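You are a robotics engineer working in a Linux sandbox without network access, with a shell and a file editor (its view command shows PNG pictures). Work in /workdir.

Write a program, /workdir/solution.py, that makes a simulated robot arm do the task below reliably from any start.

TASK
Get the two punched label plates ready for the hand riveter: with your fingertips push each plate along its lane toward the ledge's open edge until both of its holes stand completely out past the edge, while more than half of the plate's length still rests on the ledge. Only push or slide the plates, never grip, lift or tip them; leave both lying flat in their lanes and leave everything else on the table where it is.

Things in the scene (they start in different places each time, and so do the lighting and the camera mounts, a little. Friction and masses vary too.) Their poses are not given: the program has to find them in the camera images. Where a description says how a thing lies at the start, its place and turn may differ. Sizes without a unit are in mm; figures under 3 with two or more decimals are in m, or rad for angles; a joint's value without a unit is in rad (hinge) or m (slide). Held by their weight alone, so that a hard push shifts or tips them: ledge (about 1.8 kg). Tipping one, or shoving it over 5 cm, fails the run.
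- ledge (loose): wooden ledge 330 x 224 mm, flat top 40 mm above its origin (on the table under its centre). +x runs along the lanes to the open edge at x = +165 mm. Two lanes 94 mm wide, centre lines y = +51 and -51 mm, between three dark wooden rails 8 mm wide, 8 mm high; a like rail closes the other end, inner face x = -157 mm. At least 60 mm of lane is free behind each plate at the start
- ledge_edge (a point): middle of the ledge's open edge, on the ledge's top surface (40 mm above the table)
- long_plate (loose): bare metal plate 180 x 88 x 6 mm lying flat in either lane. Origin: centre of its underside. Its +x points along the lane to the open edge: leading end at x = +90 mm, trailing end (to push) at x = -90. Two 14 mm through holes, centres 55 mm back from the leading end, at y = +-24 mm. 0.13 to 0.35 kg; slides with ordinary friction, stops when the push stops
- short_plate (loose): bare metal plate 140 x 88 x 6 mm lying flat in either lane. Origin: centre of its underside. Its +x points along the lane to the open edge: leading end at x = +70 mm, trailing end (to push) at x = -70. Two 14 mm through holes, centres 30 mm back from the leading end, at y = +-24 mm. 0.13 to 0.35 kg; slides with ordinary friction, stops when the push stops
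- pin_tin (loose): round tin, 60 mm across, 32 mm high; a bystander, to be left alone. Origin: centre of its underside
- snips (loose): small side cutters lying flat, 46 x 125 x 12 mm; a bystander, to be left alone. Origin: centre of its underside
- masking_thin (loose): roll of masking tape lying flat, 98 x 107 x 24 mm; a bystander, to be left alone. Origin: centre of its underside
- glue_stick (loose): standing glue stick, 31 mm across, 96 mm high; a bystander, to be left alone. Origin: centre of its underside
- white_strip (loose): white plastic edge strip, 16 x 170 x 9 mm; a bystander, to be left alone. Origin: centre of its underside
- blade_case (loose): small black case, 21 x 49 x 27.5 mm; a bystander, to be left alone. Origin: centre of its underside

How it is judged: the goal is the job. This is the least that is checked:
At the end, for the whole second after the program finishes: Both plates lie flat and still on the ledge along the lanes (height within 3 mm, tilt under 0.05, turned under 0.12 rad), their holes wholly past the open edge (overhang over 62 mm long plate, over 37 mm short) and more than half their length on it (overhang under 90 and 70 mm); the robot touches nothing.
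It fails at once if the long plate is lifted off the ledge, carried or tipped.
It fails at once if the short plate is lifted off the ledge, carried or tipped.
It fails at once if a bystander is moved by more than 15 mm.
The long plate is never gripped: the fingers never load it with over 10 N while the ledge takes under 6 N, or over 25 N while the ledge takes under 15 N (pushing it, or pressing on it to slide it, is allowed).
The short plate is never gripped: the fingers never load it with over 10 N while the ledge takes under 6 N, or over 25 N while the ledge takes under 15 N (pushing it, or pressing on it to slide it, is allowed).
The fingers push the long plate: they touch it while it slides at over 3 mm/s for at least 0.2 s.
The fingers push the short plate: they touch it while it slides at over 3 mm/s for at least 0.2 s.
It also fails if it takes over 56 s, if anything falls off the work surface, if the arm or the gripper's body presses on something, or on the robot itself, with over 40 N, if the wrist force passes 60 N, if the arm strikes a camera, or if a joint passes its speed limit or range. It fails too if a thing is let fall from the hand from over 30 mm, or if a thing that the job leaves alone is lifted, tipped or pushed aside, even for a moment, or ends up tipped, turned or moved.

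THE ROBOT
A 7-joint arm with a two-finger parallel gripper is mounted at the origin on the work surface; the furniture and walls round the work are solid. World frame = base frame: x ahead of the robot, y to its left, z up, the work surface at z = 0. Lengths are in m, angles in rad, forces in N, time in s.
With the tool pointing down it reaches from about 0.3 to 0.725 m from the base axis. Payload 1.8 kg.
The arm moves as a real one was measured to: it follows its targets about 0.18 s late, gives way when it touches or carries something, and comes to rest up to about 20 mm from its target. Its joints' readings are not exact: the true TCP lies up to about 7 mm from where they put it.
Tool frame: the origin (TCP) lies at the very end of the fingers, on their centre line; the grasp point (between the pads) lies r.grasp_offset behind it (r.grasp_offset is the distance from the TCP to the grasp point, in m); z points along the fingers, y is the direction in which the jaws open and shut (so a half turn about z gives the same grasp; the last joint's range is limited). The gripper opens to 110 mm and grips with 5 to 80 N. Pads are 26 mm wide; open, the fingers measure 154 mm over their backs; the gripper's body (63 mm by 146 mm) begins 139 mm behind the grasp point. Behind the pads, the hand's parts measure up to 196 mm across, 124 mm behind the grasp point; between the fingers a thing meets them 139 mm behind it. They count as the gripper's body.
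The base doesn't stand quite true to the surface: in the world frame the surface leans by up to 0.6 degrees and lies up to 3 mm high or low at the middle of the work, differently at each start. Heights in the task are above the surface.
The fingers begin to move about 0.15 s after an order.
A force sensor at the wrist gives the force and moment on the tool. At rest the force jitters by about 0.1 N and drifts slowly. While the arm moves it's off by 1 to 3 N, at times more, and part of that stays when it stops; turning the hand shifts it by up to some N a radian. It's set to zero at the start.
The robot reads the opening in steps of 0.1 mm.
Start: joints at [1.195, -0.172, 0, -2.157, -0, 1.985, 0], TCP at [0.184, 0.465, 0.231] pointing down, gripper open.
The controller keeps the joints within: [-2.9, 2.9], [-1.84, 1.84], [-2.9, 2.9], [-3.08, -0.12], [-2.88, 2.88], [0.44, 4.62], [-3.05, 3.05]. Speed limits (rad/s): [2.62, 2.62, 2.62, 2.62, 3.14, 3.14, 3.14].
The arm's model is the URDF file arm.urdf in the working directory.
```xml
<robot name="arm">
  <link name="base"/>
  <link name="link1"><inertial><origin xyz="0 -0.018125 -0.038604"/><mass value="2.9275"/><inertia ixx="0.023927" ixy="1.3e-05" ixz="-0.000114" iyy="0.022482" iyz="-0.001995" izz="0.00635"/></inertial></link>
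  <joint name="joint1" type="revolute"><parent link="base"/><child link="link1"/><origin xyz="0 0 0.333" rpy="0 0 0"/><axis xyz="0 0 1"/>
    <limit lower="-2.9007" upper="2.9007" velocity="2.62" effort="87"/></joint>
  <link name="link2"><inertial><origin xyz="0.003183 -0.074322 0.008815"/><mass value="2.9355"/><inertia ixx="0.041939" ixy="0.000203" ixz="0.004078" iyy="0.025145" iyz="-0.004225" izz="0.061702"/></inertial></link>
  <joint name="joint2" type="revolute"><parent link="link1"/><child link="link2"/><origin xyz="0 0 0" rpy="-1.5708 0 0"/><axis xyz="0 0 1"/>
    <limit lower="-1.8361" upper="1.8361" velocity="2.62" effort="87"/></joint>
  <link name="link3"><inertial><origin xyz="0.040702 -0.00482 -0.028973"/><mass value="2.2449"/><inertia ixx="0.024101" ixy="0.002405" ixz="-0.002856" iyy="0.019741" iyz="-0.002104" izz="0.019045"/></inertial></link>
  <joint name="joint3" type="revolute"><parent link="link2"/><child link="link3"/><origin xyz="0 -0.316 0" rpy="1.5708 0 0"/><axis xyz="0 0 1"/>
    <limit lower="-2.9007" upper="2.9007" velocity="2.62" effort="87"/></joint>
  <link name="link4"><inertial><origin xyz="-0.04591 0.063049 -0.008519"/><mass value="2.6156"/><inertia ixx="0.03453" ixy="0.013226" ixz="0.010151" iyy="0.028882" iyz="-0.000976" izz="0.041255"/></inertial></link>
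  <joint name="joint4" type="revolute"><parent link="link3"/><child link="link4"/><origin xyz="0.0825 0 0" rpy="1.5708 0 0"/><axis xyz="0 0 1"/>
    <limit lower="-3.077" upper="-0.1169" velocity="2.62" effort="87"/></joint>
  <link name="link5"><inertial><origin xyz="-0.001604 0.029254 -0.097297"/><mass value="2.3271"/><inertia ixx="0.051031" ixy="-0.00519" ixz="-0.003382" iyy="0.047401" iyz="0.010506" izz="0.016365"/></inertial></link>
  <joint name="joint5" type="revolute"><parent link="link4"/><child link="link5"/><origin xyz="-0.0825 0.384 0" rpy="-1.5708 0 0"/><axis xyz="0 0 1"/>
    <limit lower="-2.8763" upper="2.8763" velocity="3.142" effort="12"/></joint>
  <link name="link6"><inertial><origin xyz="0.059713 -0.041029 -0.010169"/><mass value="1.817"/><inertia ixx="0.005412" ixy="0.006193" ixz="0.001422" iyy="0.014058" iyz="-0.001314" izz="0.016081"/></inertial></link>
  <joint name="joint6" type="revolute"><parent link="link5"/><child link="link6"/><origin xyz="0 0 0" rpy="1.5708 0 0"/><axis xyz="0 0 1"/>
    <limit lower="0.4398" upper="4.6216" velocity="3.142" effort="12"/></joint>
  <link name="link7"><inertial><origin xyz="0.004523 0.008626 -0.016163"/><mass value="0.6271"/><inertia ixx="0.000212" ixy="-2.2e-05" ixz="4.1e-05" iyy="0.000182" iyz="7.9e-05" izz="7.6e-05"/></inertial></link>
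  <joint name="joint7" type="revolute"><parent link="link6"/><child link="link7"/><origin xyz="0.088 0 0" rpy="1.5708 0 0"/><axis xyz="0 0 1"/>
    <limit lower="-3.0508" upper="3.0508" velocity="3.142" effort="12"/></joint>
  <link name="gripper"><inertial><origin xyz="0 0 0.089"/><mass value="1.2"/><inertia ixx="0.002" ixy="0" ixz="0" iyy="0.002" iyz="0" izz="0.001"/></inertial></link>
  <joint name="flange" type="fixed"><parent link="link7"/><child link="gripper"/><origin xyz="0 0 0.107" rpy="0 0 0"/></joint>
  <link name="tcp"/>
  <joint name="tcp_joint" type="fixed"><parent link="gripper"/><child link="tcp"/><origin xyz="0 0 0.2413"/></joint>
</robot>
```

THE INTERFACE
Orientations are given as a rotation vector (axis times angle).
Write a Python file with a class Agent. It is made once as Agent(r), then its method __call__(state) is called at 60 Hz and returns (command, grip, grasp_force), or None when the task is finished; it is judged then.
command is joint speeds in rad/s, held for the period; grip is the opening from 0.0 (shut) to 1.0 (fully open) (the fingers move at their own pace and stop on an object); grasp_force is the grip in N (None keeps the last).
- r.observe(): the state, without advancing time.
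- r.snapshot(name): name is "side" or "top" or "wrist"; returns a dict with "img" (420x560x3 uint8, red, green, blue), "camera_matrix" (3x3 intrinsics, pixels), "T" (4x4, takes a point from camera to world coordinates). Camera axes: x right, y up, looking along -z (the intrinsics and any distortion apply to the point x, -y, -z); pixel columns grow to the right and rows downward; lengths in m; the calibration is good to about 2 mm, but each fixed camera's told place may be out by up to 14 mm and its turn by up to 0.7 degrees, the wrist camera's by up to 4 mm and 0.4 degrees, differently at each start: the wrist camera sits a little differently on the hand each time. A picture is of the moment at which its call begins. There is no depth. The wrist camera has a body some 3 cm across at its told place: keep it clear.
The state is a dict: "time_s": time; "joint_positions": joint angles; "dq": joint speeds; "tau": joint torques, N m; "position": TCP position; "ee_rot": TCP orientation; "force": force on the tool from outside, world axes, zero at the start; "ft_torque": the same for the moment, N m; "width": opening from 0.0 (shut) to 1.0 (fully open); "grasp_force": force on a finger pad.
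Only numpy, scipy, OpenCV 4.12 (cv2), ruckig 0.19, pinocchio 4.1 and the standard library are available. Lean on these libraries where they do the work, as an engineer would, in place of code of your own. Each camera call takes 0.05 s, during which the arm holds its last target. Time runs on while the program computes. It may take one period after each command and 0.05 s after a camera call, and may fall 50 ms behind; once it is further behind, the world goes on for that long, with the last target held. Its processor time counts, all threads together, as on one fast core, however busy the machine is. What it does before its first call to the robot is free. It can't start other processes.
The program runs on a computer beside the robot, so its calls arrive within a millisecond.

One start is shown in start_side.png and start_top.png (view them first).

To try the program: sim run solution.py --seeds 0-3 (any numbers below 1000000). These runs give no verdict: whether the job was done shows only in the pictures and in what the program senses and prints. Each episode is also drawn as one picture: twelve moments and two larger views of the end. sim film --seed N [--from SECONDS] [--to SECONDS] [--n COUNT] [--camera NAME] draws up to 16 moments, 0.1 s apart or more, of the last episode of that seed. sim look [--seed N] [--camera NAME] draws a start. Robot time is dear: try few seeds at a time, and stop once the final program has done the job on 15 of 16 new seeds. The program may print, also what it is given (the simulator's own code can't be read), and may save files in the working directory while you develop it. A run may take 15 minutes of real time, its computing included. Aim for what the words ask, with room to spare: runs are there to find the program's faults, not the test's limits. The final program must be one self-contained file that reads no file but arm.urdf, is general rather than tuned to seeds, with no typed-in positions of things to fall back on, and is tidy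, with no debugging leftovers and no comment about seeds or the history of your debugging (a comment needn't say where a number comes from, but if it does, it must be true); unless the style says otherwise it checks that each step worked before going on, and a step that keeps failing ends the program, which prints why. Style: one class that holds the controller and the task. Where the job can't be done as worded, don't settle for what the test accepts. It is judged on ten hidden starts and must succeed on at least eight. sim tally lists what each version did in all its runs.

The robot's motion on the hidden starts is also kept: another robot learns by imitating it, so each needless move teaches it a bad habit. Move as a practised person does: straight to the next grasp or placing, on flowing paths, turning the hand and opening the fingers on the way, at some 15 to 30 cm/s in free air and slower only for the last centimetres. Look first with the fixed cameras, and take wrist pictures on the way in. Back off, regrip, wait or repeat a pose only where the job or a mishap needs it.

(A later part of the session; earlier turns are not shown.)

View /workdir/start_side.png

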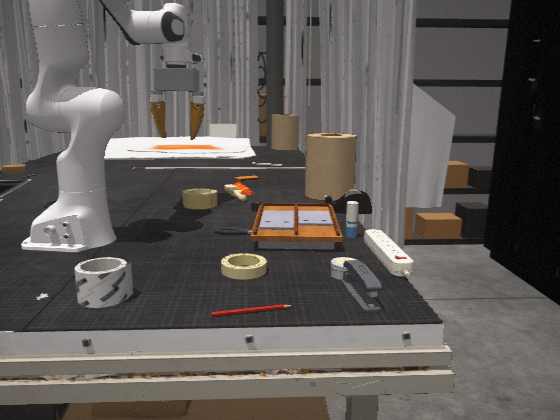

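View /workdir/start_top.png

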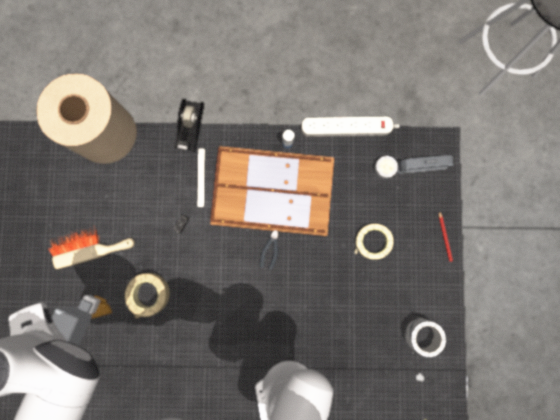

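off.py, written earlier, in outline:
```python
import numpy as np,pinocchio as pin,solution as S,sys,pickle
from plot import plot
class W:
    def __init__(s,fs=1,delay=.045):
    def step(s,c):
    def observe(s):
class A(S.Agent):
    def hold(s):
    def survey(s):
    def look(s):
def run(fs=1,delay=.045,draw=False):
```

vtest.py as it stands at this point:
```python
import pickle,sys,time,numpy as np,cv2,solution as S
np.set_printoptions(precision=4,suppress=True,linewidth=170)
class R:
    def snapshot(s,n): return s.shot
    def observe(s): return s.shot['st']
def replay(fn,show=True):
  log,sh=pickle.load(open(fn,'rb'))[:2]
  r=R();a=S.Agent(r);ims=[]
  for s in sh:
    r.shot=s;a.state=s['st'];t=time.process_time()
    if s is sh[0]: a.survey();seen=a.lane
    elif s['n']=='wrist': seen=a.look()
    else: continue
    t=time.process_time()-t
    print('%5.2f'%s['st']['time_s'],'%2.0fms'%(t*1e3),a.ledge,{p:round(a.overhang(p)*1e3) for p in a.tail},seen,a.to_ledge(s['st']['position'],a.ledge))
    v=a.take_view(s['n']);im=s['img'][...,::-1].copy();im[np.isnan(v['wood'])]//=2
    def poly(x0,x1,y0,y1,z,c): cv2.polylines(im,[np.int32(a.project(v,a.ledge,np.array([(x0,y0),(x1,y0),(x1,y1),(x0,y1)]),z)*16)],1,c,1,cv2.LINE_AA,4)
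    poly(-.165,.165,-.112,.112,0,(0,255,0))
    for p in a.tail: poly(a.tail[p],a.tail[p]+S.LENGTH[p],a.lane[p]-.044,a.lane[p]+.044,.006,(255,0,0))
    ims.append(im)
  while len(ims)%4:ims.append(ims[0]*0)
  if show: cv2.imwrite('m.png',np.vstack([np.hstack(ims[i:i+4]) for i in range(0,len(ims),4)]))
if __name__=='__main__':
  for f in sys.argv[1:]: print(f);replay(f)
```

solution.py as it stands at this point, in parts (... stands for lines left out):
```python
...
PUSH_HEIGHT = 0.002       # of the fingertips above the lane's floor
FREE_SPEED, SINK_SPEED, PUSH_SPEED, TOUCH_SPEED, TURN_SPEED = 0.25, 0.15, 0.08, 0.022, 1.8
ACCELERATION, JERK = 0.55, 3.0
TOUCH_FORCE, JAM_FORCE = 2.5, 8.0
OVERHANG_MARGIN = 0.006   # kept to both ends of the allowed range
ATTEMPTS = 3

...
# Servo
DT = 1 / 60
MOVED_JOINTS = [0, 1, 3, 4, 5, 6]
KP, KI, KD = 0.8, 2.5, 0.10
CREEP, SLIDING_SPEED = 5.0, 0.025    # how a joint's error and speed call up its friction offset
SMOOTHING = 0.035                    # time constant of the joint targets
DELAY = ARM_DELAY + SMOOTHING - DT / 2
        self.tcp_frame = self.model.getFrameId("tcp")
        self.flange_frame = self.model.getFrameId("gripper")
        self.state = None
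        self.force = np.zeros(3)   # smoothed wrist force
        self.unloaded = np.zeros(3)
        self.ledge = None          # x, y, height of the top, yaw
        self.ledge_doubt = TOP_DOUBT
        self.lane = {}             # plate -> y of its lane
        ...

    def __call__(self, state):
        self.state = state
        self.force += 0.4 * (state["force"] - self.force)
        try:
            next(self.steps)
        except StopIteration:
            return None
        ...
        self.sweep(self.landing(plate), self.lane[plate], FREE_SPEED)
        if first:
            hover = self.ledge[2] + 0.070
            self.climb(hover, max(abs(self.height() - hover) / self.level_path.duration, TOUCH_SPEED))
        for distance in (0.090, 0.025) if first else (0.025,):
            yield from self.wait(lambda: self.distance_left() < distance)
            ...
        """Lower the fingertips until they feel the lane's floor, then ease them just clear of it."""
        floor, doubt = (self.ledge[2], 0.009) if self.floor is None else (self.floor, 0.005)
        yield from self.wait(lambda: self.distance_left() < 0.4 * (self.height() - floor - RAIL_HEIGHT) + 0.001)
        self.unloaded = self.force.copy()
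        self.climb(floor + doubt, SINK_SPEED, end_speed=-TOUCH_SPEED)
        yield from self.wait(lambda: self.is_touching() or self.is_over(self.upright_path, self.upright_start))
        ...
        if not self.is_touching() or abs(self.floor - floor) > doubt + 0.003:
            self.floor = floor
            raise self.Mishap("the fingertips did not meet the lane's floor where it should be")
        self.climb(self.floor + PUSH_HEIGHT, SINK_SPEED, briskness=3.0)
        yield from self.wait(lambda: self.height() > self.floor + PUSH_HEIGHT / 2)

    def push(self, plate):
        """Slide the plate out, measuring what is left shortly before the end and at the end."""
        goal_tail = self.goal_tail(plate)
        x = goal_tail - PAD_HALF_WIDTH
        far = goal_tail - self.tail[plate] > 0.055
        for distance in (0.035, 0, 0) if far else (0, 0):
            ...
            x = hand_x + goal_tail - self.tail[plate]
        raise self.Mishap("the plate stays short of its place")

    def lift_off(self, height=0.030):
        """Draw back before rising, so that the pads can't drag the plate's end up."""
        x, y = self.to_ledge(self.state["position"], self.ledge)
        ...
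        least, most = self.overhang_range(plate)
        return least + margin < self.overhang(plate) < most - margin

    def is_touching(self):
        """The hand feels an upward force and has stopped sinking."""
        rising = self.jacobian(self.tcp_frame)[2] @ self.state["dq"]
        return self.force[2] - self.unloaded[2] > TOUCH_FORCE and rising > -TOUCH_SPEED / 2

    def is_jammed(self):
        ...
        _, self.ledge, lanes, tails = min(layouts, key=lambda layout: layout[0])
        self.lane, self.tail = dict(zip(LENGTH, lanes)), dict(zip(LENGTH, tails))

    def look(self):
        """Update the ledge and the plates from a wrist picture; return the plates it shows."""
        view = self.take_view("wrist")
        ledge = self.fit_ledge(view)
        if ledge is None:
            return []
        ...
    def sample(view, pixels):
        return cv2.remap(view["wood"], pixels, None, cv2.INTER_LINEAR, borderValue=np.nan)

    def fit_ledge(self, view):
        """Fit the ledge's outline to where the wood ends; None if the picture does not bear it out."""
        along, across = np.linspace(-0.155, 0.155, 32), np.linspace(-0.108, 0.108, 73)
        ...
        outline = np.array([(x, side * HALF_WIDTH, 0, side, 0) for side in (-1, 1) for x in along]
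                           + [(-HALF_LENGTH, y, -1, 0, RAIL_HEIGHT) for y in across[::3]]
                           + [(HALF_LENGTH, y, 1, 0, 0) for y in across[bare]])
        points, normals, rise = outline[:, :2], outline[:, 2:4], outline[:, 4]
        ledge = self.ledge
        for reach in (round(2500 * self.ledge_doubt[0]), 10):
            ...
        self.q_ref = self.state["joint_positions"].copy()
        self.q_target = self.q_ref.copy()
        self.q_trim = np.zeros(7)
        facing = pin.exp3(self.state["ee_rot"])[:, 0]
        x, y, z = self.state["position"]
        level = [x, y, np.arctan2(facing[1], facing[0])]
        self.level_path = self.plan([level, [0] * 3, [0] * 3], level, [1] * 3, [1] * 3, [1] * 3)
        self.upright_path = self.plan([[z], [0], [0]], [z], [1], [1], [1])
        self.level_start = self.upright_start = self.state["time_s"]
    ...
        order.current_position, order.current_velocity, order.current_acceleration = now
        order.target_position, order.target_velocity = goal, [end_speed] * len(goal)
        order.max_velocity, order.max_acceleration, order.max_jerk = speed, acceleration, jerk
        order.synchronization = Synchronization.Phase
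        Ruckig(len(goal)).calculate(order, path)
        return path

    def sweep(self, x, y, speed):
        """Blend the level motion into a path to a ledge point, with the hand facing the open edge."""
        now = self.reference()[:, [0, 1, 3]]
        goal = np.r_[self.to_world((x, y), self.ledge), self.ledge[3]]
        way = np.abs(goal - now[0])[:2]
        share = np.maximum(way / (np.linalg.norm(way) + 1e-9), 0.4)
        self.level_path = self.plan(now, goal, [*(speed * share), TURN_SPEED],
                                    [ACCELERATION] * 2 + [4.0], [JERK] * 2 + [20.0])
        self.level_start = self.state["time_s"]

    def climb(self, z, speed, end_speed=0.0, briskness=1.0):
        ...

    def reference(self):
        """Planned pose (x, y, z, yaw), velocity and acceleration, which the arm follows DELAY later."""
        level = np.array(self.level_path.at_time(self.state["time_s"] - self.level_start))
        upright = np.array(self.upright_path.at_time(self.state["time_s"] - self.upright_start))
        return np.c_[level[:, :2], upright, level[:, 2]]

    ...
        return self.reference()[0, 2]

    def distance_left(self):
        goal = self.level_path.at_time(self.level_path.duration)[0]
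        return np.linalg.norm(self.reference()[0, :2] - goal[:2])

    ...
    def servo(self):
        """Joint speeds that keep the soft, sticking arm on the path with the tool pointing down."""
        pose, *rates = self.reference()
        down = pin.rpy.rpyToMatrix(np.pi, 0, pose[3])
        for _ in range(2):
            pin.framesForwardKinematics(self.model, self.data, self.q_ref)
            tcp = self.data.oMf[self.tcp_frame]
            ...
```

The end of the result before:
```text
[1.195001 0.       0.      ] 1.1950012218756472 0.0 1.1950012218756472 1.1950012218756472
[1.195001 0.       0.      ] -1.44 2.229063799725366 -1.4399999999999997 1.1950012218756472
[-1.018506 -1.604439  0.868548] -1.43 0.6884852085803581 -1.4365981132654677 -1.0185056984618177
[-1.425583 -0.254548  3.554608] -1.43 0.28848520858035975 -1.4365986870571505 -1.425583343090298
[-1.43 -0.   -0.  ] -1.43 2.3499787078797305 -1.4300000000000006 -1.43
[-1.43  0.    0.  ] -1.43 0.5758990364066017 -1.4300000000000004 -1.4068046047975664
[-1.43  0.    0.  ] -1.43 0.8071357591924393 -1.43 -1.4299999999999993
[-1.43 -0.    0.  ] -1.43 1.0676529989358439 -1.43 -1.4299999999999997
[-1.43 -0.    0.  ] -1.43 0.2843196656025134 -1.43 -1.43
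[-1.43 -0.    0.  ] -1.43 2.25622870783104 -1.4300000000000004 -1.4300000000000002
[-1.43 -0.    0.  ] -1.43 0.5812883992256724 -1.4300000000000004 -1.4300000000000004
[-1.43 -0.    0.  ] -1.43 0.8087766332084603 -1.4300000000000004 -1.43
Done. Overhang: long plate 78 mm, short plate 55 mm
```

```bash
cd /workdir; python - <<'E'
s=open('solution.py').read()
def between(a,b,new):
    global s
    i=s.index(a);j=s.index(b,i) if b else len(s)
    s=s[:i]+new+s[j:]
s=s.replace("Synchronization.Phase","Synchronization.No")
between("        now = self.reference()[:, [0, 1, 3]]","        self.level_start = self.state",'''        now = self.reference()[:, [0, 1, 3]]
        goal = np.r_[self.to_world((x, y), self.ledge), self.ledge[3]]
        way = goal - now[0]
        self.level_axes[:2, :2] = self.turn(np.arctan2(way[1], way[0]))
        self.level_path = self.plan(now @ self.level_axes, goal @ self.level_axes, [speed, speed, TURN_SPEED],
                                    [ACCELERATION] * 2 + [4.0], [JERK] * 2 + [20.0])
''')
s=s.replace("        self.level_path = self.plan([level,","        self.level_axes = np.eye(3)    # level paths are planned along and across the way to their goal\n        self.level_path = self.plan([level,")
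s=s.replace("""self.level_path.at_time(self.state["time_s"] - self.level_start))
""","""self.level_path.at_time(self.state["time_s"] - self.level_start)) @ self.level_axes.T
""")
s=s.replace("goal = self.level_path.at_time(self.level_path.duration)[0]","goal = self.level_axes @ self.level_path.at_time(self.level_path.duration)[0]")
s=s.replace("CREEP, SLIDING_SPEED = 5.0, 0.025","CREEP, SLIDING_SPEED = 7.0, 0.022")
open('solution.py','w').write(s)
E
OMP_NUM_THREADS=1 python -c "
import off
off.report(off.run())
for f,d in((.7,.045),(1.4,.045),(1,.08)):off.report(off.run(f,d),0)"
cat > tail.py <<'E'


_Base = Agent
class Agent(_Base):
    def __init__(s, r):
        import types
        s._log, s._shots = [], []
        def snap(n):
            st = s.state; d = r.snapshot(n); s._shots.append(dict(d, st=st, n=n, tag='')); return d
        super().__init__(types.SimpleNamespace(snapshot=snap, observe=r.observe)); s._r = r
    def look(s):
        seen = super().look()
        print('%5.2f' % s.state['time_s'], s.ledge.round(4), {p: round(s.overhang(p)*1e3) for p in s.tail}, len(seen), (s.to_ledge(s._shots[-1]['st']['position'], s.ledge)*1e3).round(1), s.floor and round(s.floor, 4))
        return seen
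    def __call__(s, st):
        o = super().__call__(st)
        if o is None:
            import pickle, time
            s._shots.append(dict(s._r.snapshot('top'), st=st, n='top', tag='end'))
            pickle.dump((s._log, s._shots), open(f'data/r{time.time_ns()}.pkl', 'wb')); return None
        p, v, _ = s.reference(); g = s.steps.gi_yieldfrom; g = g and g.gi_yieldfrom
        s._log.append(dict(s.state, p=p, pv=v, v=o[0], tag=g.__name__ if g else '', floor=s.floor, unl=s.unloaded))
        return o
E
cat > ana.py <<'E'
import glob,pickle,sys,off,vtest
n=int(sys.argv[1]);fs=sorted(glob.glob('data/r1*.pkl'))[-n:]
for f in fs: off.report(pickle.load(open(f,'rb'))[0],f==fs[int(sys.argv[2])])
vtest.replay(fs[int(sys.argv[2])])
E
cat solution.py tail.py > dev.py; sim run dev.py --seeds 1; python ana.py 1 0
```

View /workdir/p.png

View /workdir/m.png

```text
Done. Overhang: long plate 78 mm, short plate 55 mm
T 12.4 push err xy [1.4 1.2] z -1.2 0.9 all [3.1 2.6 5.4] F 8.4 cmd rough 0.0145
Done. Overhang: long plate 78 mm, short plate 55 mm
T 12.1 push err xy [1.  1.2] z -1.1 0.5 all [2.3 3.  4.9] F 7.4 cmd rough 0.0162
Done. Overhang: long plate 78 mm, short plate 55 mm
T 12.2 push err xy [2.  2.6] z -1.7 1.7 all [4.3 3.1 6.3] F 9.6 cmd rough 0.0155
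Done. Overhang: long plate 80 mm, short plate 57 mm
T 12.0 push err xy [1.5 2.4] z -1.6 0.8 all [5.5 4.8 6.3] F 11.4 cmd rough 0.0187
seed 1: ran (13.55 s)
  peaks (forces smoothed over 0.04 s; joint_speed as a share of its limit): {'wrist_N': 7.28, 'joint_speed': 0.42}
  printed:
     1.80 [ 0.5767  0.0438  0.0458 -1.4335] {'long': -70, 'short': -86} 1 [-212.8 -132.2] None
     2.17 [ 0.5777  0.0415  0.0451 -1.432 ] {'long': -70, 'short': -87} 2 [-144.   -76.6] None
     5.52 [ 0.5758  0.0413  0.0423 -1.4305] {'long': 33, 'short': -87} 2 [  8.2 -50.4] 0.0419
     6.22 [ 0.5747  0.0422  0.0423 -1.4309] {'long': 79, 'short': -85} 2 [ 53.7 -49.7] 0.0419
     7.40 [ 0.5768  0.04    0.043  -1.4331] {'long': 77, 'short': -88} 2 [-63.8  25.2] 0.0419
    10.35 [ 0.5759  0.0414  0.0424 -1.4344] {'long': 80, 'short': 12} 2 [26.6 51.2] 0.0412
    11.03 [ 0.5755  0.0411  0.0422 -1.434 ] {'long': 80, 'short': 55} 2 [69.3 51.6] 0.0412
    12.20 [ 0.5764  0.0404  0.0436 -1.4372] {'long': 80, 'short': 55} 2 [18.1 50. ] 0.0412
    Done. Overhang: long plate 80 mm, short plate 55 mm
seed 1 drawn, picture: /workdir/pics/film_4_1.png
1 run
T 12.1 push err xy [1.5 2.5] z -1.4 1.2 all [4.7 4.1 5.9] F 9.5 cmd rough 0.0339
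 0.00 26ms [ 0.5584  0.0602  0.04   -1.4393] {'long': -68, 'short': -86} {'long': -0.051, 'short': 0.051} [-0.4502 -0.3188]
 1.75 15ms [ 0.5767  0.0438  0.0458 -1.4335] {'long': -70, 'short': -86} ['long'] [-0.2128 -0.1322]
 2.12 13ms [ 0.5777  0.0415  0.0451 -1.432 ] {'long': -70, 'short': -87} ['long', 'short'] [-0.144  -0.0766]
 5.47 13ms [ 0.5758  0.0413  0.0423 -1.4305] {'long': 33, 'short': -87} ['long', 'short'] [ 0.0082 -0.0504]
 6.17 12ms [ 0.5747  0.0422  0.0423 -1.4309] {'long': 79, 'short': -85} ['long', 'short'] [ 0.0537 -0.0497]
 7.35 12ms [ 0.5768  0.04    0.043  -1.4331] {'long': 77, 'short': -88} ['long', 'short'] [-0.0638  0.0252]
10.30 12ms [ 0.5759  0.0415  0.0424 -1.4344] {'long': 80, 'short': 12} ['long', 'short'] [0.0267 0.0512]
10.98 11ms [ 0.5755  0.0412  0.0422 -1.434 ] {'long': 80, 'short': 55} ['long', 'short'] [0.0693 0.0516]
12.15 12ms [ 0.5764  0.0404  0.0435 -1.4367] {'long': 80, 'short': 55} ['long', 'short'] [0.018 0.05 ]
```

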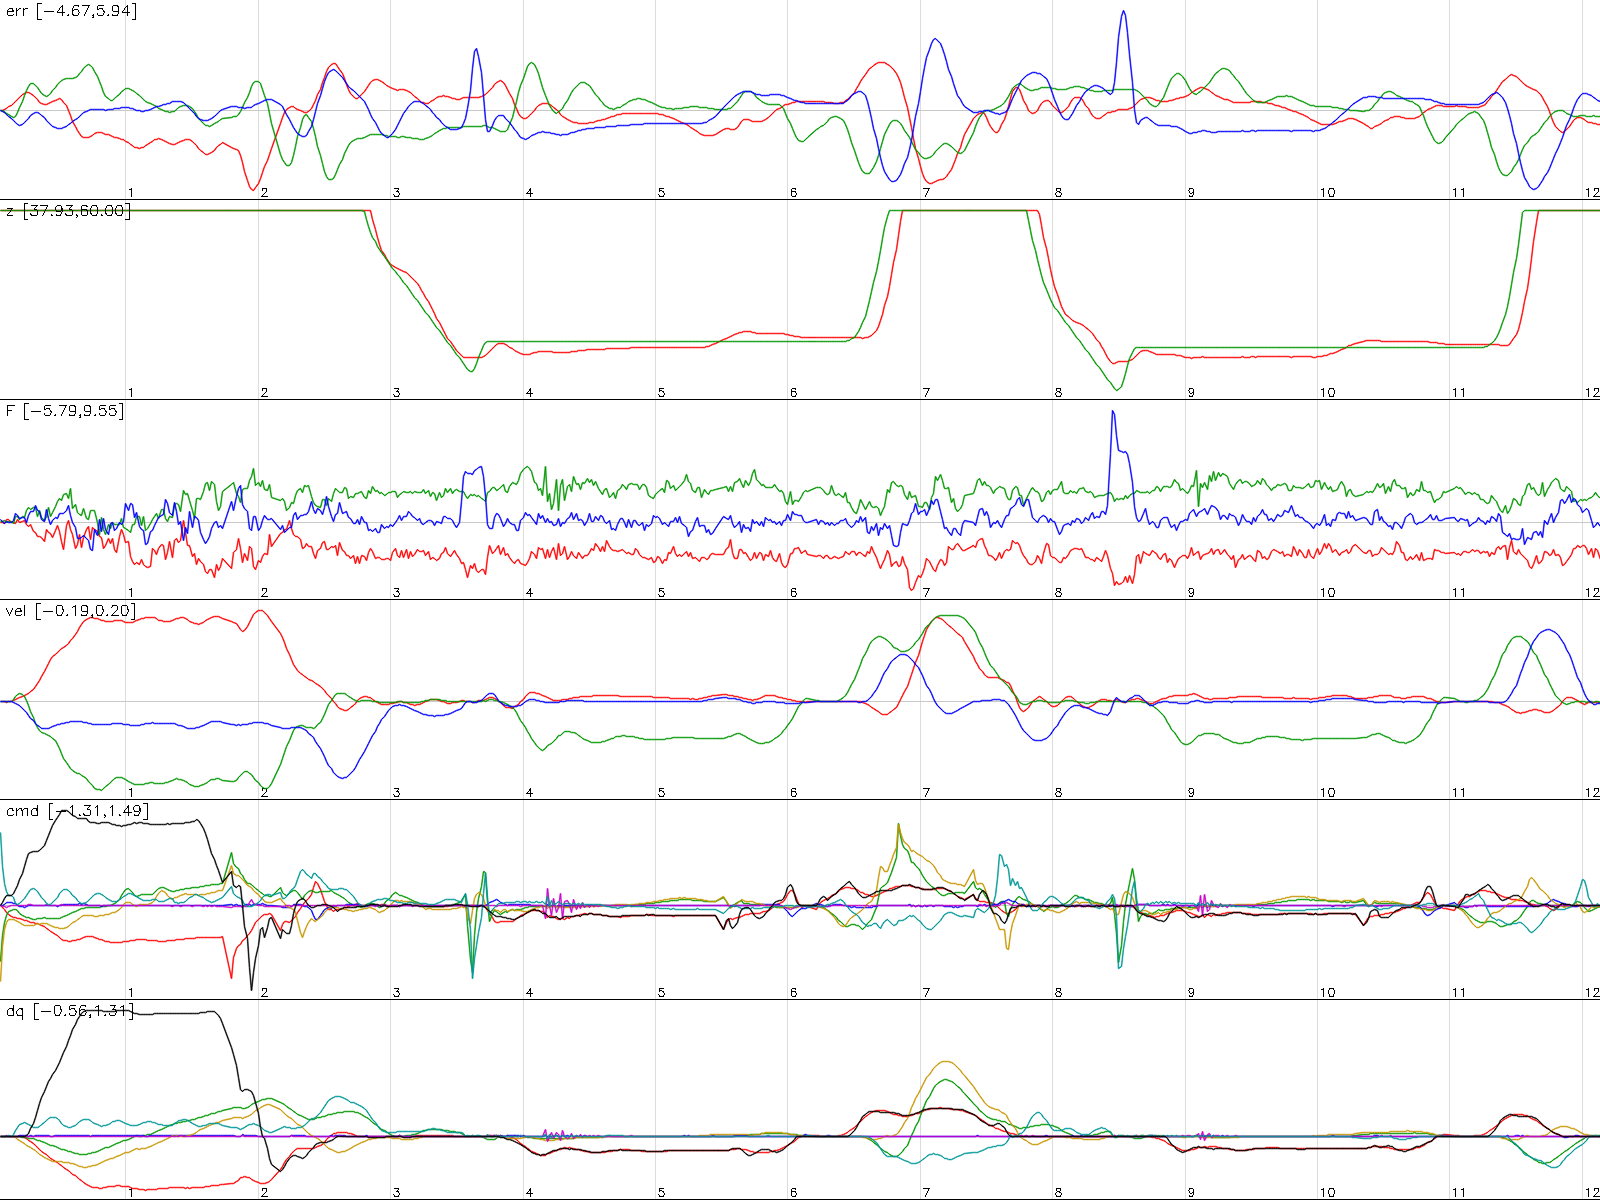

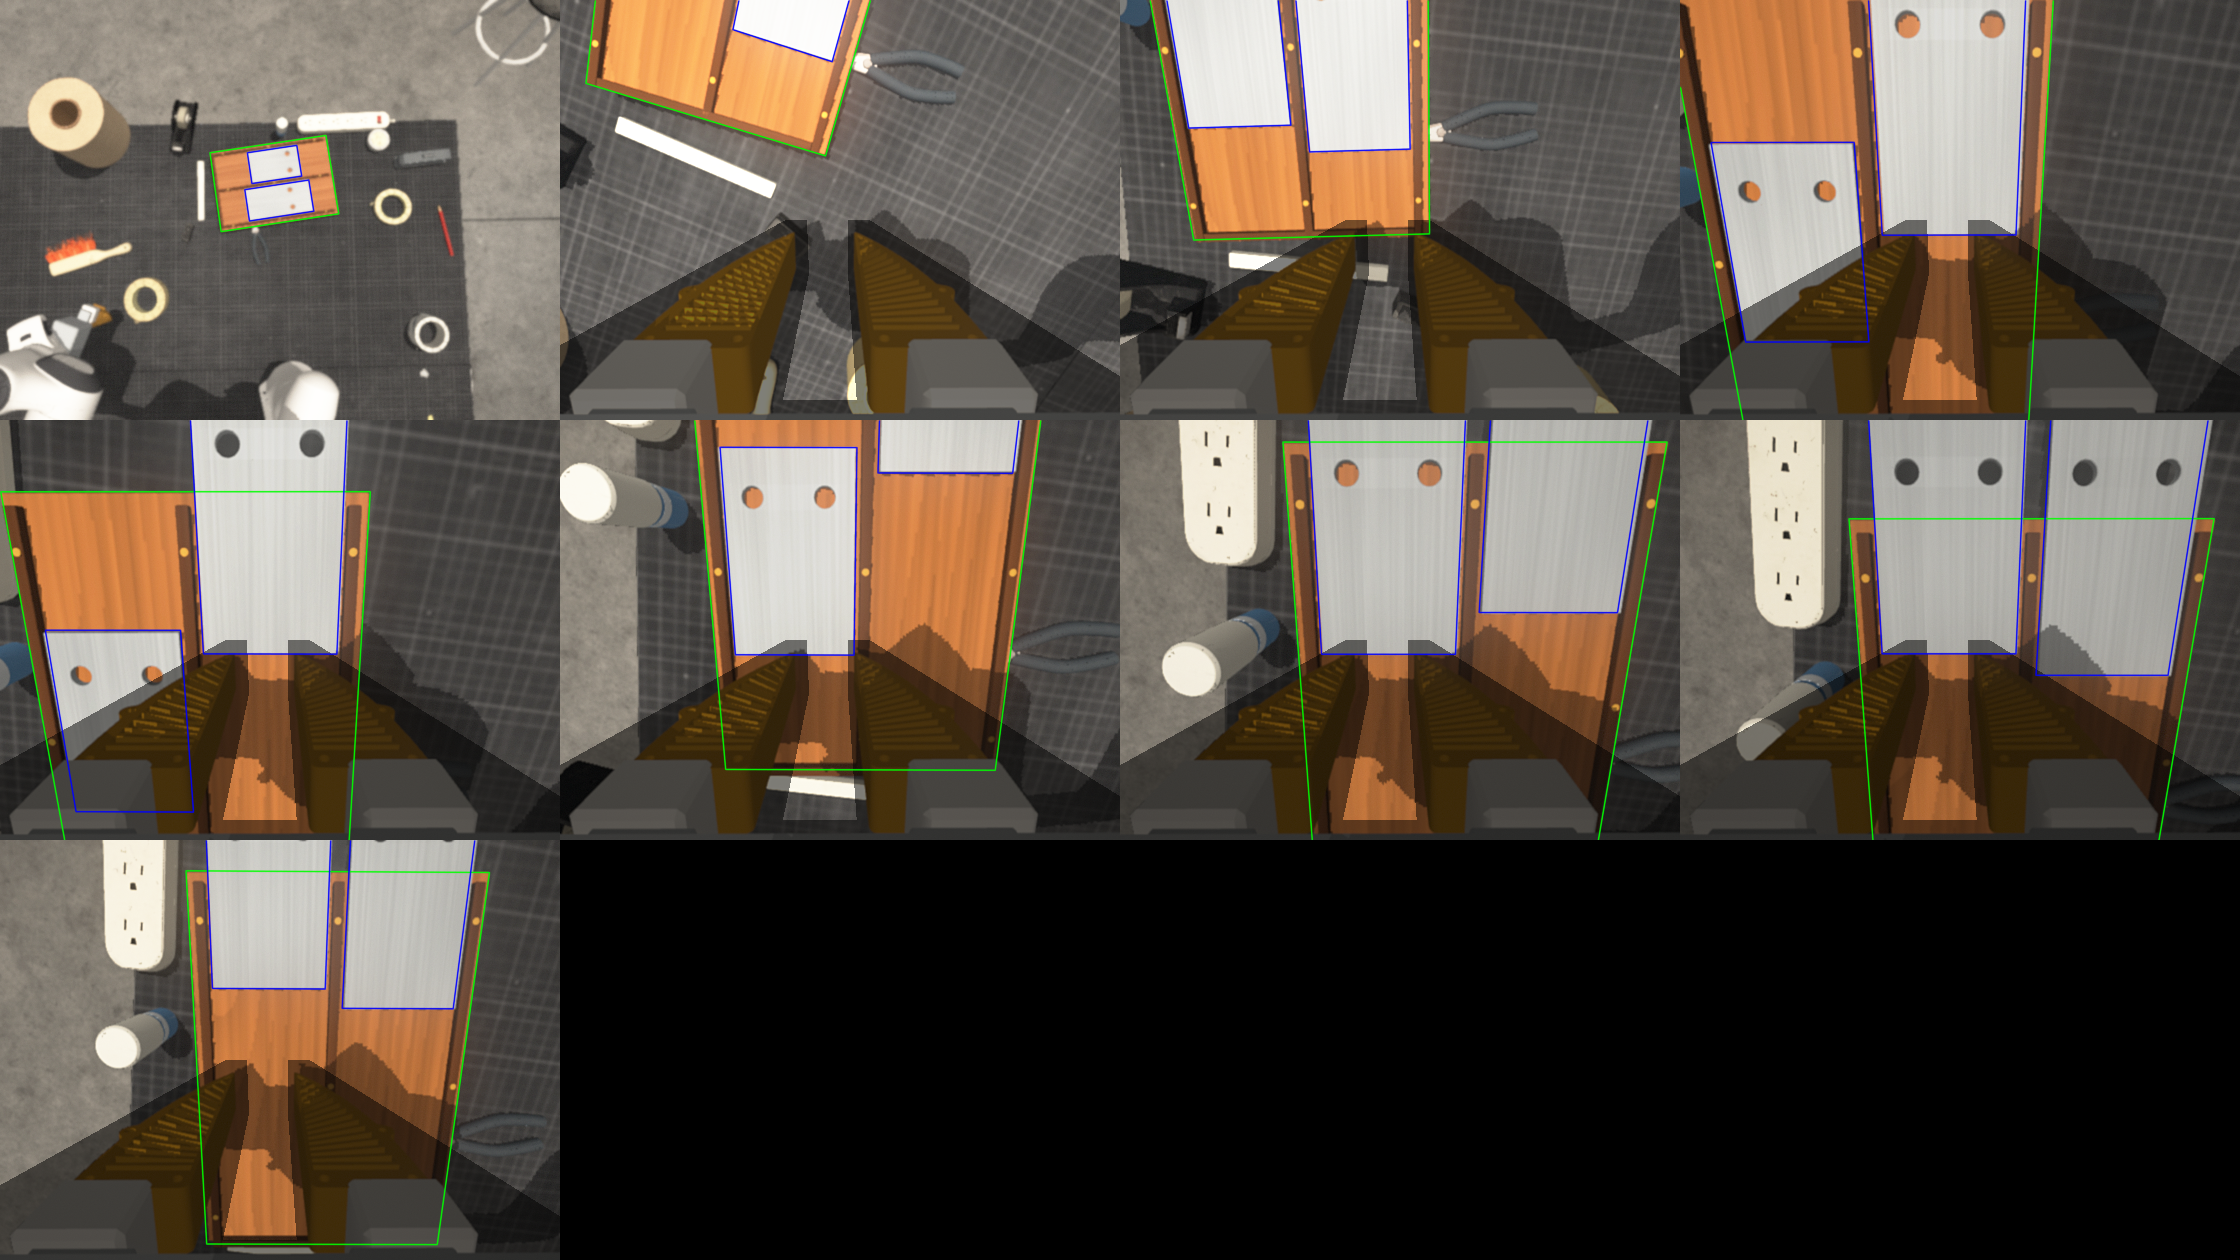

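```bash
cd /workdir; python - <<'E'
s=open('solution.py').read()
def between(a,b,new):
    global s
    i=s.index(a);j=s.index(b,i) if b else len(s)
    s=s[:i]+new+s[j:]
def rep(a,b):
    global s
    assert s.count(a)==1,a
    s=s.replace(a,b)
rep("KP, KI, KD = 0.8, 2.5, 0.10","KP, KI, KD = 0.8, 2.5, np.array([0.10, 0.10, 0.03, 0.08, 0.0, 0.03, 0.02])")
rep("TOUCH_FORCE, JAM_FORCE = 2.5, 8.0","TOUCH_FORCE, JAM_FORCE = 2.5, 8.0\nRUN_ON = 0.002            # how far the hand coasts past the end of a push")
between("        self.force = np.zeros(3)","        self.ledge = None",'''        self.force = np.zeros(3)       # wrist force, lightly smoothed
        self.mean_force = np.zeros(3)  # the same, heavily smoothed
        self.unloaded = np.zeros(3)    # what the sensor read just before touching down
''')
rep('''(state["force"] - self.force)
''','''(state["force"] - self.force)
        self.mean_force += 0.06 * (state["force"] - self.mean_force)
''')
rep("max(abs(self.height() - hover) / self.level_path.duration, TOUCH_SPEED)","max(abs(self.height() - hover) / max(self.level_path.duration, 1.0), TOUCH_SPEED)")
between("        self.unloaded = self.force.copy()","        self.climb(self.floor + PUSH_HEIGHT",'''        self.unloaded = self.mean_force.copy()
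        self.climb(floor + doubt, SINK_SPEED, end_speed=-TOUCH_SPEED)
        yield from self.wait(lambda: self.is_touching(JAM_FORCE) or self.is_over(self.upright_path, self.upright_start))
        if not self.is_touching(JAM_FORCE):
            self.unloaded = self.mean_force.copy()
            self.climb(floor - 0.018, TOUCH_SPEED)
            yield from self.wait(lambda: self.is_touching(TOUCH_FORCE) or self.at_rest())
        if not self.is_touching(TOUCH_FORCE) or self.state["position"][2] > floor + doubt:
            raise self.Mishap("the fingertips did not meet the lane's floor where it should be")
        self.floor = self.state["position"][2]
''')
between("        goal_tail = self.goal_tail(plate)\n","    def lift_off",'''        aim = self.goal_tail(plate) - RUN_ON
        x = aim - PAD_HALF_WIDTH
        for distance in (0.035, 0, 0) if aim - self.tail[plate] > 0.055 else (0, 0):
            self.sweep(x, self.lane[plate], PUSH_SPEED)
            yield from self.wait(lambda: self.is_jammed() or self.distance_left() < distance or self.at_rest())
            if self.is_jammed():
                raise self.Mishap("the plate does not give way")
            hand = self.state["position"]
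            seen = self.look(pushed=plate)
            hand_x = self.to_ledge(hand, self.ledge)[0]
            if plate not in seen or abs(self.tail[plate] - hand_x - PAD_HALF_WIDTH) > 0.012:
                raise self.Mishap("the plate is not in front of the fingertips")
            if not distance and self.is_placed(plate, OVERHANG_MARGIN):
                return
            if self.tail[plate] > aim:
                raise self.Mishap("the plate went too far")
            x = hand_x + aim - self.tail[plate]
        raise self.Mishap("the plate stays short of its place")

''')
rep("def is_touching(self):","def is_touching(self, force):")
rep("> TOUCH_FORCE and rising","> force and rising")
rep("def look(self):","def look(self, pushed=None):")
rep("ledge = self.fit_ledge(view)","ledge = self.fit_ledge(view, pushed)")
between("    def fit_ledge(","        points, normals, rise",'''    def wood_borders(self, pushed):
        """Points where the ledge's wood should end: rows of x, y, outward normal, rise above the top."""
        along, across = np.linspace(-0.155, 0.155, 32), np.linspace(-0.108, 0.108, 73)
        borders = [(x, side * HALF_WIDTH, 0, side, 0) for side in (-1, 1) for x in along]
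        borders += [(-HALF_LENGTH, y, -1, 0, RAIL_HEIGHT) for y in across[::3]]
        bare = np.ones(len(across), bool)   # parts of the open edge that no plate hides and no hole mimics
        for plate, lane in self.lane.items():
            off_centre = np.abs(across - lane)
            bare &= np.abs(off_centre - HOLE_Y) > HOLE_RADIUS + 0.006
            if plate == pushed or self.overhang(plate) > -0.008:
                bare &= off_centre > 0.048
            if self.floor is None:          # untouched plates are still where the top camera saw them
                borders += [(self.tail[plate], lane + y, 1, 0, PLATE_THICKNESS) for y in np.linspace(-0.03, 0.03, 5)]
        return np.array(borders + [(HALF_LENGTH, y, 1, 0, 0) for y in across[bare]])

    def fit_ledge(self, view, pushed):
        """Fit the ledge's outline to where the wood ends; None if the picture does not bear it out."""
        outline = self.wood_borders(pushed)
''')
rep('''        facing = pin.exp3(self.state["ee_rot"])[:, 0]
        x, y, z = self.state["position"]
        level = [x, y, np.arctan2(facing[1], facing[0])]
''','''        hand = pin.exp3(self.state["ee_rot"])
        x, y, z = self.state["position"]
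        level = [x, y, np.arctan2(hand[1, 0], hand[0, 0])]
        self.lean = pin.log3(pin.rpy.rpyToMatrix(np.pi, 0, level[2]).T @ hand)   # fades out as the hand sets off
''')
rep('''        down = pin.rpy.rpyToMatrix(np.pi, 0, pose[3])
''','''        self.lean *= 0.95
        down = pin.rpy.rpyToMatrix(np.pi, 0, pose[3]) @ pin.exp3(self.lean)
''')
open('solution.py','w').write(s)
E
sed -i 's/def look(s):/def look(s, pushed=None):/; s/super().look()/super().look(pushed)/' tail.py off.py
OMP_NUM_THREADS=1 python -c "
import off
off.report(off.run())"
python vtest.py data/r1*.pkl
mkdir -p looks; for s in $(seq 10 45); do f=$(sim look --seed $s --camera top | cut -d' ' -f2); mv $f looks/$s.png; done
python - <<'E'
import pickle,glob,cv2,numpy as np,solution as S,vtest
sh=pickle.load(open('data/run_a1.pkl','rb'))[1][0];ims=[]
for n in range(10,46):
    r=vtest.R();r.shot=dict(sh,img=cv2.imread(f'looks/{n}.png')[...,::-1].copy());a=S.Agent(r);a.state=sh['st']
    sc=[];fp=a.find_plate
    def f(*x):
        o=fp(*x);sc.append(o and round(float(o[1])));return o
    a.find_plate=f
    try:a.survey()
    except Exception as e:print(n,'FAIL',e,sc);continue
    print(n,a.ledge.round(3),{p:(a.lane[p],round(a.tail[p]*1e3)) for p in a.tail},sc)
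    v=a.take_view('top');im=cv2.resize(r.shot['img'][...,::-1],None,fx=2,fy=2)
    def poly(x0,x1,y0,y1,z,c): cv2.polylines(im,[np.int32((a.project(v,a.ledge,np.array([(x0,y0),(x1,y0),(x1,y1),(x0,y1)]),z)*2+.5)*16)],1,c,1,cv2.LINE_AA,4)
    poly(-.165,.165,-.112,.112,0,(0,255,0))
    for p in a.tail: poly(a.tail[p],a.tail[p]+S.LENGTH[p],a.lane[p]-.044,a.lane[p]+.044,.006,(255,0,0))
    ims.append(im[230:560,370:740])
while len(ims)%6:ims.append(ims[0]*0)
cv2.imwrite('m.png',np.vstack([np.hstack(ims[i:i+6]) for i in range(0,len(ims),6)]))
E
```

View /workdir/m.png

```text
Done. Overhang: long plate 76 mm, short plate 53 mm
T 12.1 push err xy [1.5 1. ] z -1.4 0.9 all [3.2 2.6 5.4] F 8.6 cmd rough 0.0149
data/r1799219648243371732.pkl
 0.00 29ms [ 0.5584  0.0602  0.04   -1.4393] {'long': -68, 'short': -86} {'long': -0.051, 'short': 0.051} [-0.4502 -0.3188]
 1.75 19ms [ 0.5765  0.0441  0.0448 -1.4366] {'long': -69, 'short': -86} ['long'] [-0.212  -0.1328]
 2.12 16ms [ 0.5778  0.0423  0.0443 -1.4335] {'long': -69, 'short': -86} ['long', 'short'] [-0.1432 -0.0769]
 5.47 16ms [ 0.5755  0.042   0.0426 -1.4314] {'long': 34, 'short': -86} ['long', 'short'] [ 0.009  -0.0502]
 6.17 15ms [ 0.5748  0.0421  0.0422 -1.4305] {'long': 79, 'short': -85} ['long', 'short'] [ 0.0536 -0.0498]
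 7.35 17ms [ 0.5767  0.0414  0.0425 -1.4331] {'long': 79, 'short': -86} ['long', 'short'] [-0.0623  0.0252]
10.30 15ms [ 0.576   0.0413  0.0425 -1.4353] {'long': 80, 'short': 12} ['long', 'short'] [0.0264 0.0512]
10.98 15ms [ 0.5758  0.0414  0.0425 -1.4348] {'long': 80, 'short': 56} ['long', 'short'] [0.0695 0.0513]
12.15 16ms [ 0.576   0.0411  0.0435 -1.4351] {'long': 81, 'short': 56} ['long', 'short'] [0.0189 0.0503]
10 [ 0.492  0.071  0.04  -1.41 ] {'long': (-0.051, -33), 'short': (0.051, -30)} [None, None, 302, 312, 265, 273, None, None]
11 [ 0.45   0.07   0.04  -1.806] {'long': (-0.051, -87), 'short': (0.051, -36)} [None, None, 374, 364, 333, 334, None, None]
12 [ 0.501  0.008  0.04  -1.821] {'long': (-0.051, -37), 'short': (0.051, -63)} [None, None, 289, 304, 264, 283, None, None]
13 [ 0.485 -0.015  0.04  -1.817] {'long': (0.051, -50), 'short': (-0.051, -34)} [404, 421, None, None, None, None, 376, 395]
14 [ 0.492 -0.004  0.04  -1.405] {'long': (-0.051, -50), 'short': (0.051, -33)} [None, None, 373, 349, 334, 311, None, None]
15 [ 0.525  0.041  0.04  -1.807] {'long': (0.051, -58), 'short': (-0.051, -46)} [384, 403, None, None, None, None, 349, 363]
16 [ 0.48   0.107  0.04  -1.521] {'long': (-0.051, -41), 'short': (0.051, -46)} [None, None, 291, 299, 243, 246, None, None]
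17 [ 0.5    0.097  0.04  -1.793] {'long': (0.051, -52), 'short': (-0.051, -40)} [379, 389, None, None, None, None, 325, 331]
18 [ 0.451  0.014  0.04  -1.821] {'long': (-0.051, -90), 'short': (0.051, -32)} [None, None, 298, 302, 247, 252, None, None]
19 [ 0.501  0.084  0.04  -1.789] {'long': (0.051, -75), 'short': (-0.051, -55)} [319, 323, None, None, None, None, 239, 263]
20 [ 0.473  0.056  0.04  -1.807] {'long': (-0.051, -30), 'short': (0.051, -15)} [None, None, 317, 338, 306, 318, 1357, None]
21 [ 0.454  0.082  0.04  -1.748] {'long': (-0.051, -52), 'short': (0.051, -63)} [None, None, 331, 344, 260, 280, None, None]
22 [ 0.511  0.008  0.04  -1.458] {'long': (-0.051, -55), 'short': (0.051, -27)} [None, None, 281, 292, 253, 267, None, None]
23 [ 0.539  0.064  0.04  -1.812] {'long': (-0.051, -48), 'short': (0.051, -32)} [None, None, 283, 285, 250, 255, None, None]
24 [ 0.472  0.047  0.04  -1.439] {'long': (0.051, -63), 'short': (-0.051, -55)} [352, 388, None, None, None, None, 307, 344]
25 [ 0.506  0.058  0.04  -1.567] {'long': (0.051, -70), 'short': (-0.051, -39)} [303, 329, None, None, None, None, 288, 292]
26 [ 0.467  0.061  0.04  -1.44 ] {'long': (-0.051, -80), 'short': (0.051, -55)} [None, None, 354, 359, 322, 321, None, None]
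27 [ 0.509 -0.003  0.04  -1.787] {'long': (-0.051, -93), 'short': (0.051, -66)} [None, None, 277, 283, 246, 252, None, None]
28 [ 0.454  0.205  0.04  -1.801] {'long': (-0.051, -60), 'short': (0.051, -71)} [None, None, 393, 382, 356, 347, None, None]
29 [ 0.433 -0.033  0.04  -1.806] {'long': (-0.051, -94), 'short': (0.051, -70)} [None, None, 328, 325, 296, 293, None, None]
30 [ 0.549  0.068  0.04  -1.518] {'long': (-0.051, -34), 'short': (0.051, -55)} [None, None, 293, 305, 260, 268, None, None]
31 [ 0.468 -0.014  0.04  -1.821] {'long': (0.051, -34), 'short': (-0.051, -60)} [292, 328, None, None, None, None, 286, 308]
32 [ 0.48   0.069  0.04  -1.816] {'long': (0.051, -62), 'short': (-0.051, -23)} [303, 329, None, None, None, None, 263, 287]
33 [ 0.495  0.027  0.04  -1.702] {'long': (-0.051, -82), 'short': (0.051, -37)} [None, None, 304, 311, 255, 267, None, None]
34 [ 0.49   0.069  0.04  -1.487] {'long': (0.051, -63), 'short': (-0.051, -41)} [331, 353, None, None, None, None, 280, 297]
35 [ 0.43   0.089  0.04  -1.371] {'long': (0.051, -88), 'short': (-0.051, -23)} [359, 378, None, None, None, None, 301, 327]
36 [ 0.479  0.074  0.04  -1.58 ] {'long': (0.051, -74), 'short': (-0.051, -14)} [298, 328, None, None, 1355, None, 256, 282]
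37 [ 0.465  0.027  0.04  -1.779] {'long': (-0.051, -87), 'short': (0.051, -36)} [None, None, 304, 312, 250, 254, None, None]
38 [ 0.455  0.054  0.04  -1.349] {'long': (-0.051, -48), 'short': (0.051, -43)} [None, None, 386, 372, 330, 320, None, None]
39 [ 0.47  -0.043  0.04  -1.808] {'long': (-0.051, -33), 'short': (0.051, -54)} [None, None, 333, 332, 302, 299, None, None]
40 [ 0.509  0.056  0.04  -1.51 ] {'long': (0.051, -62), 'short': (-0.051, -68)} [357, 406, None, None, None, None, 318, 369]
41 [ 0.494  0.008  0.04  -1.824] {'long': (0.051, -49), 'short': (-0.051, -34)} [793, 477, None, None, None, None, 719, 447]
42 [ 0.502  0.074  0.04  -1.711] {'long': (0.051, -41), 'short': (-0.051, -31)} [367, 399, None, None, None, None, 356, 376]
43 [ 0.502 -0.037  0.04  -1.78 ] {'long': (-0.051, -76), 'short': (0.051, -38)} [None, None, 297, 304, 226, 232, 1461, 1572]
44 [ 0.499  0.058  0.04  -1.605] {'long': (-0.051, -92), 'short': (0.051, -74)} [None, None, 299, 299, 252, 255, None, None]
45 [ 0.43   0.079  0.04  -1.48 ] {'long': (-0.051, -50), 'short': (0.051, -61)} [None, None, 314, 313, 253, 261, None, 1616]
```

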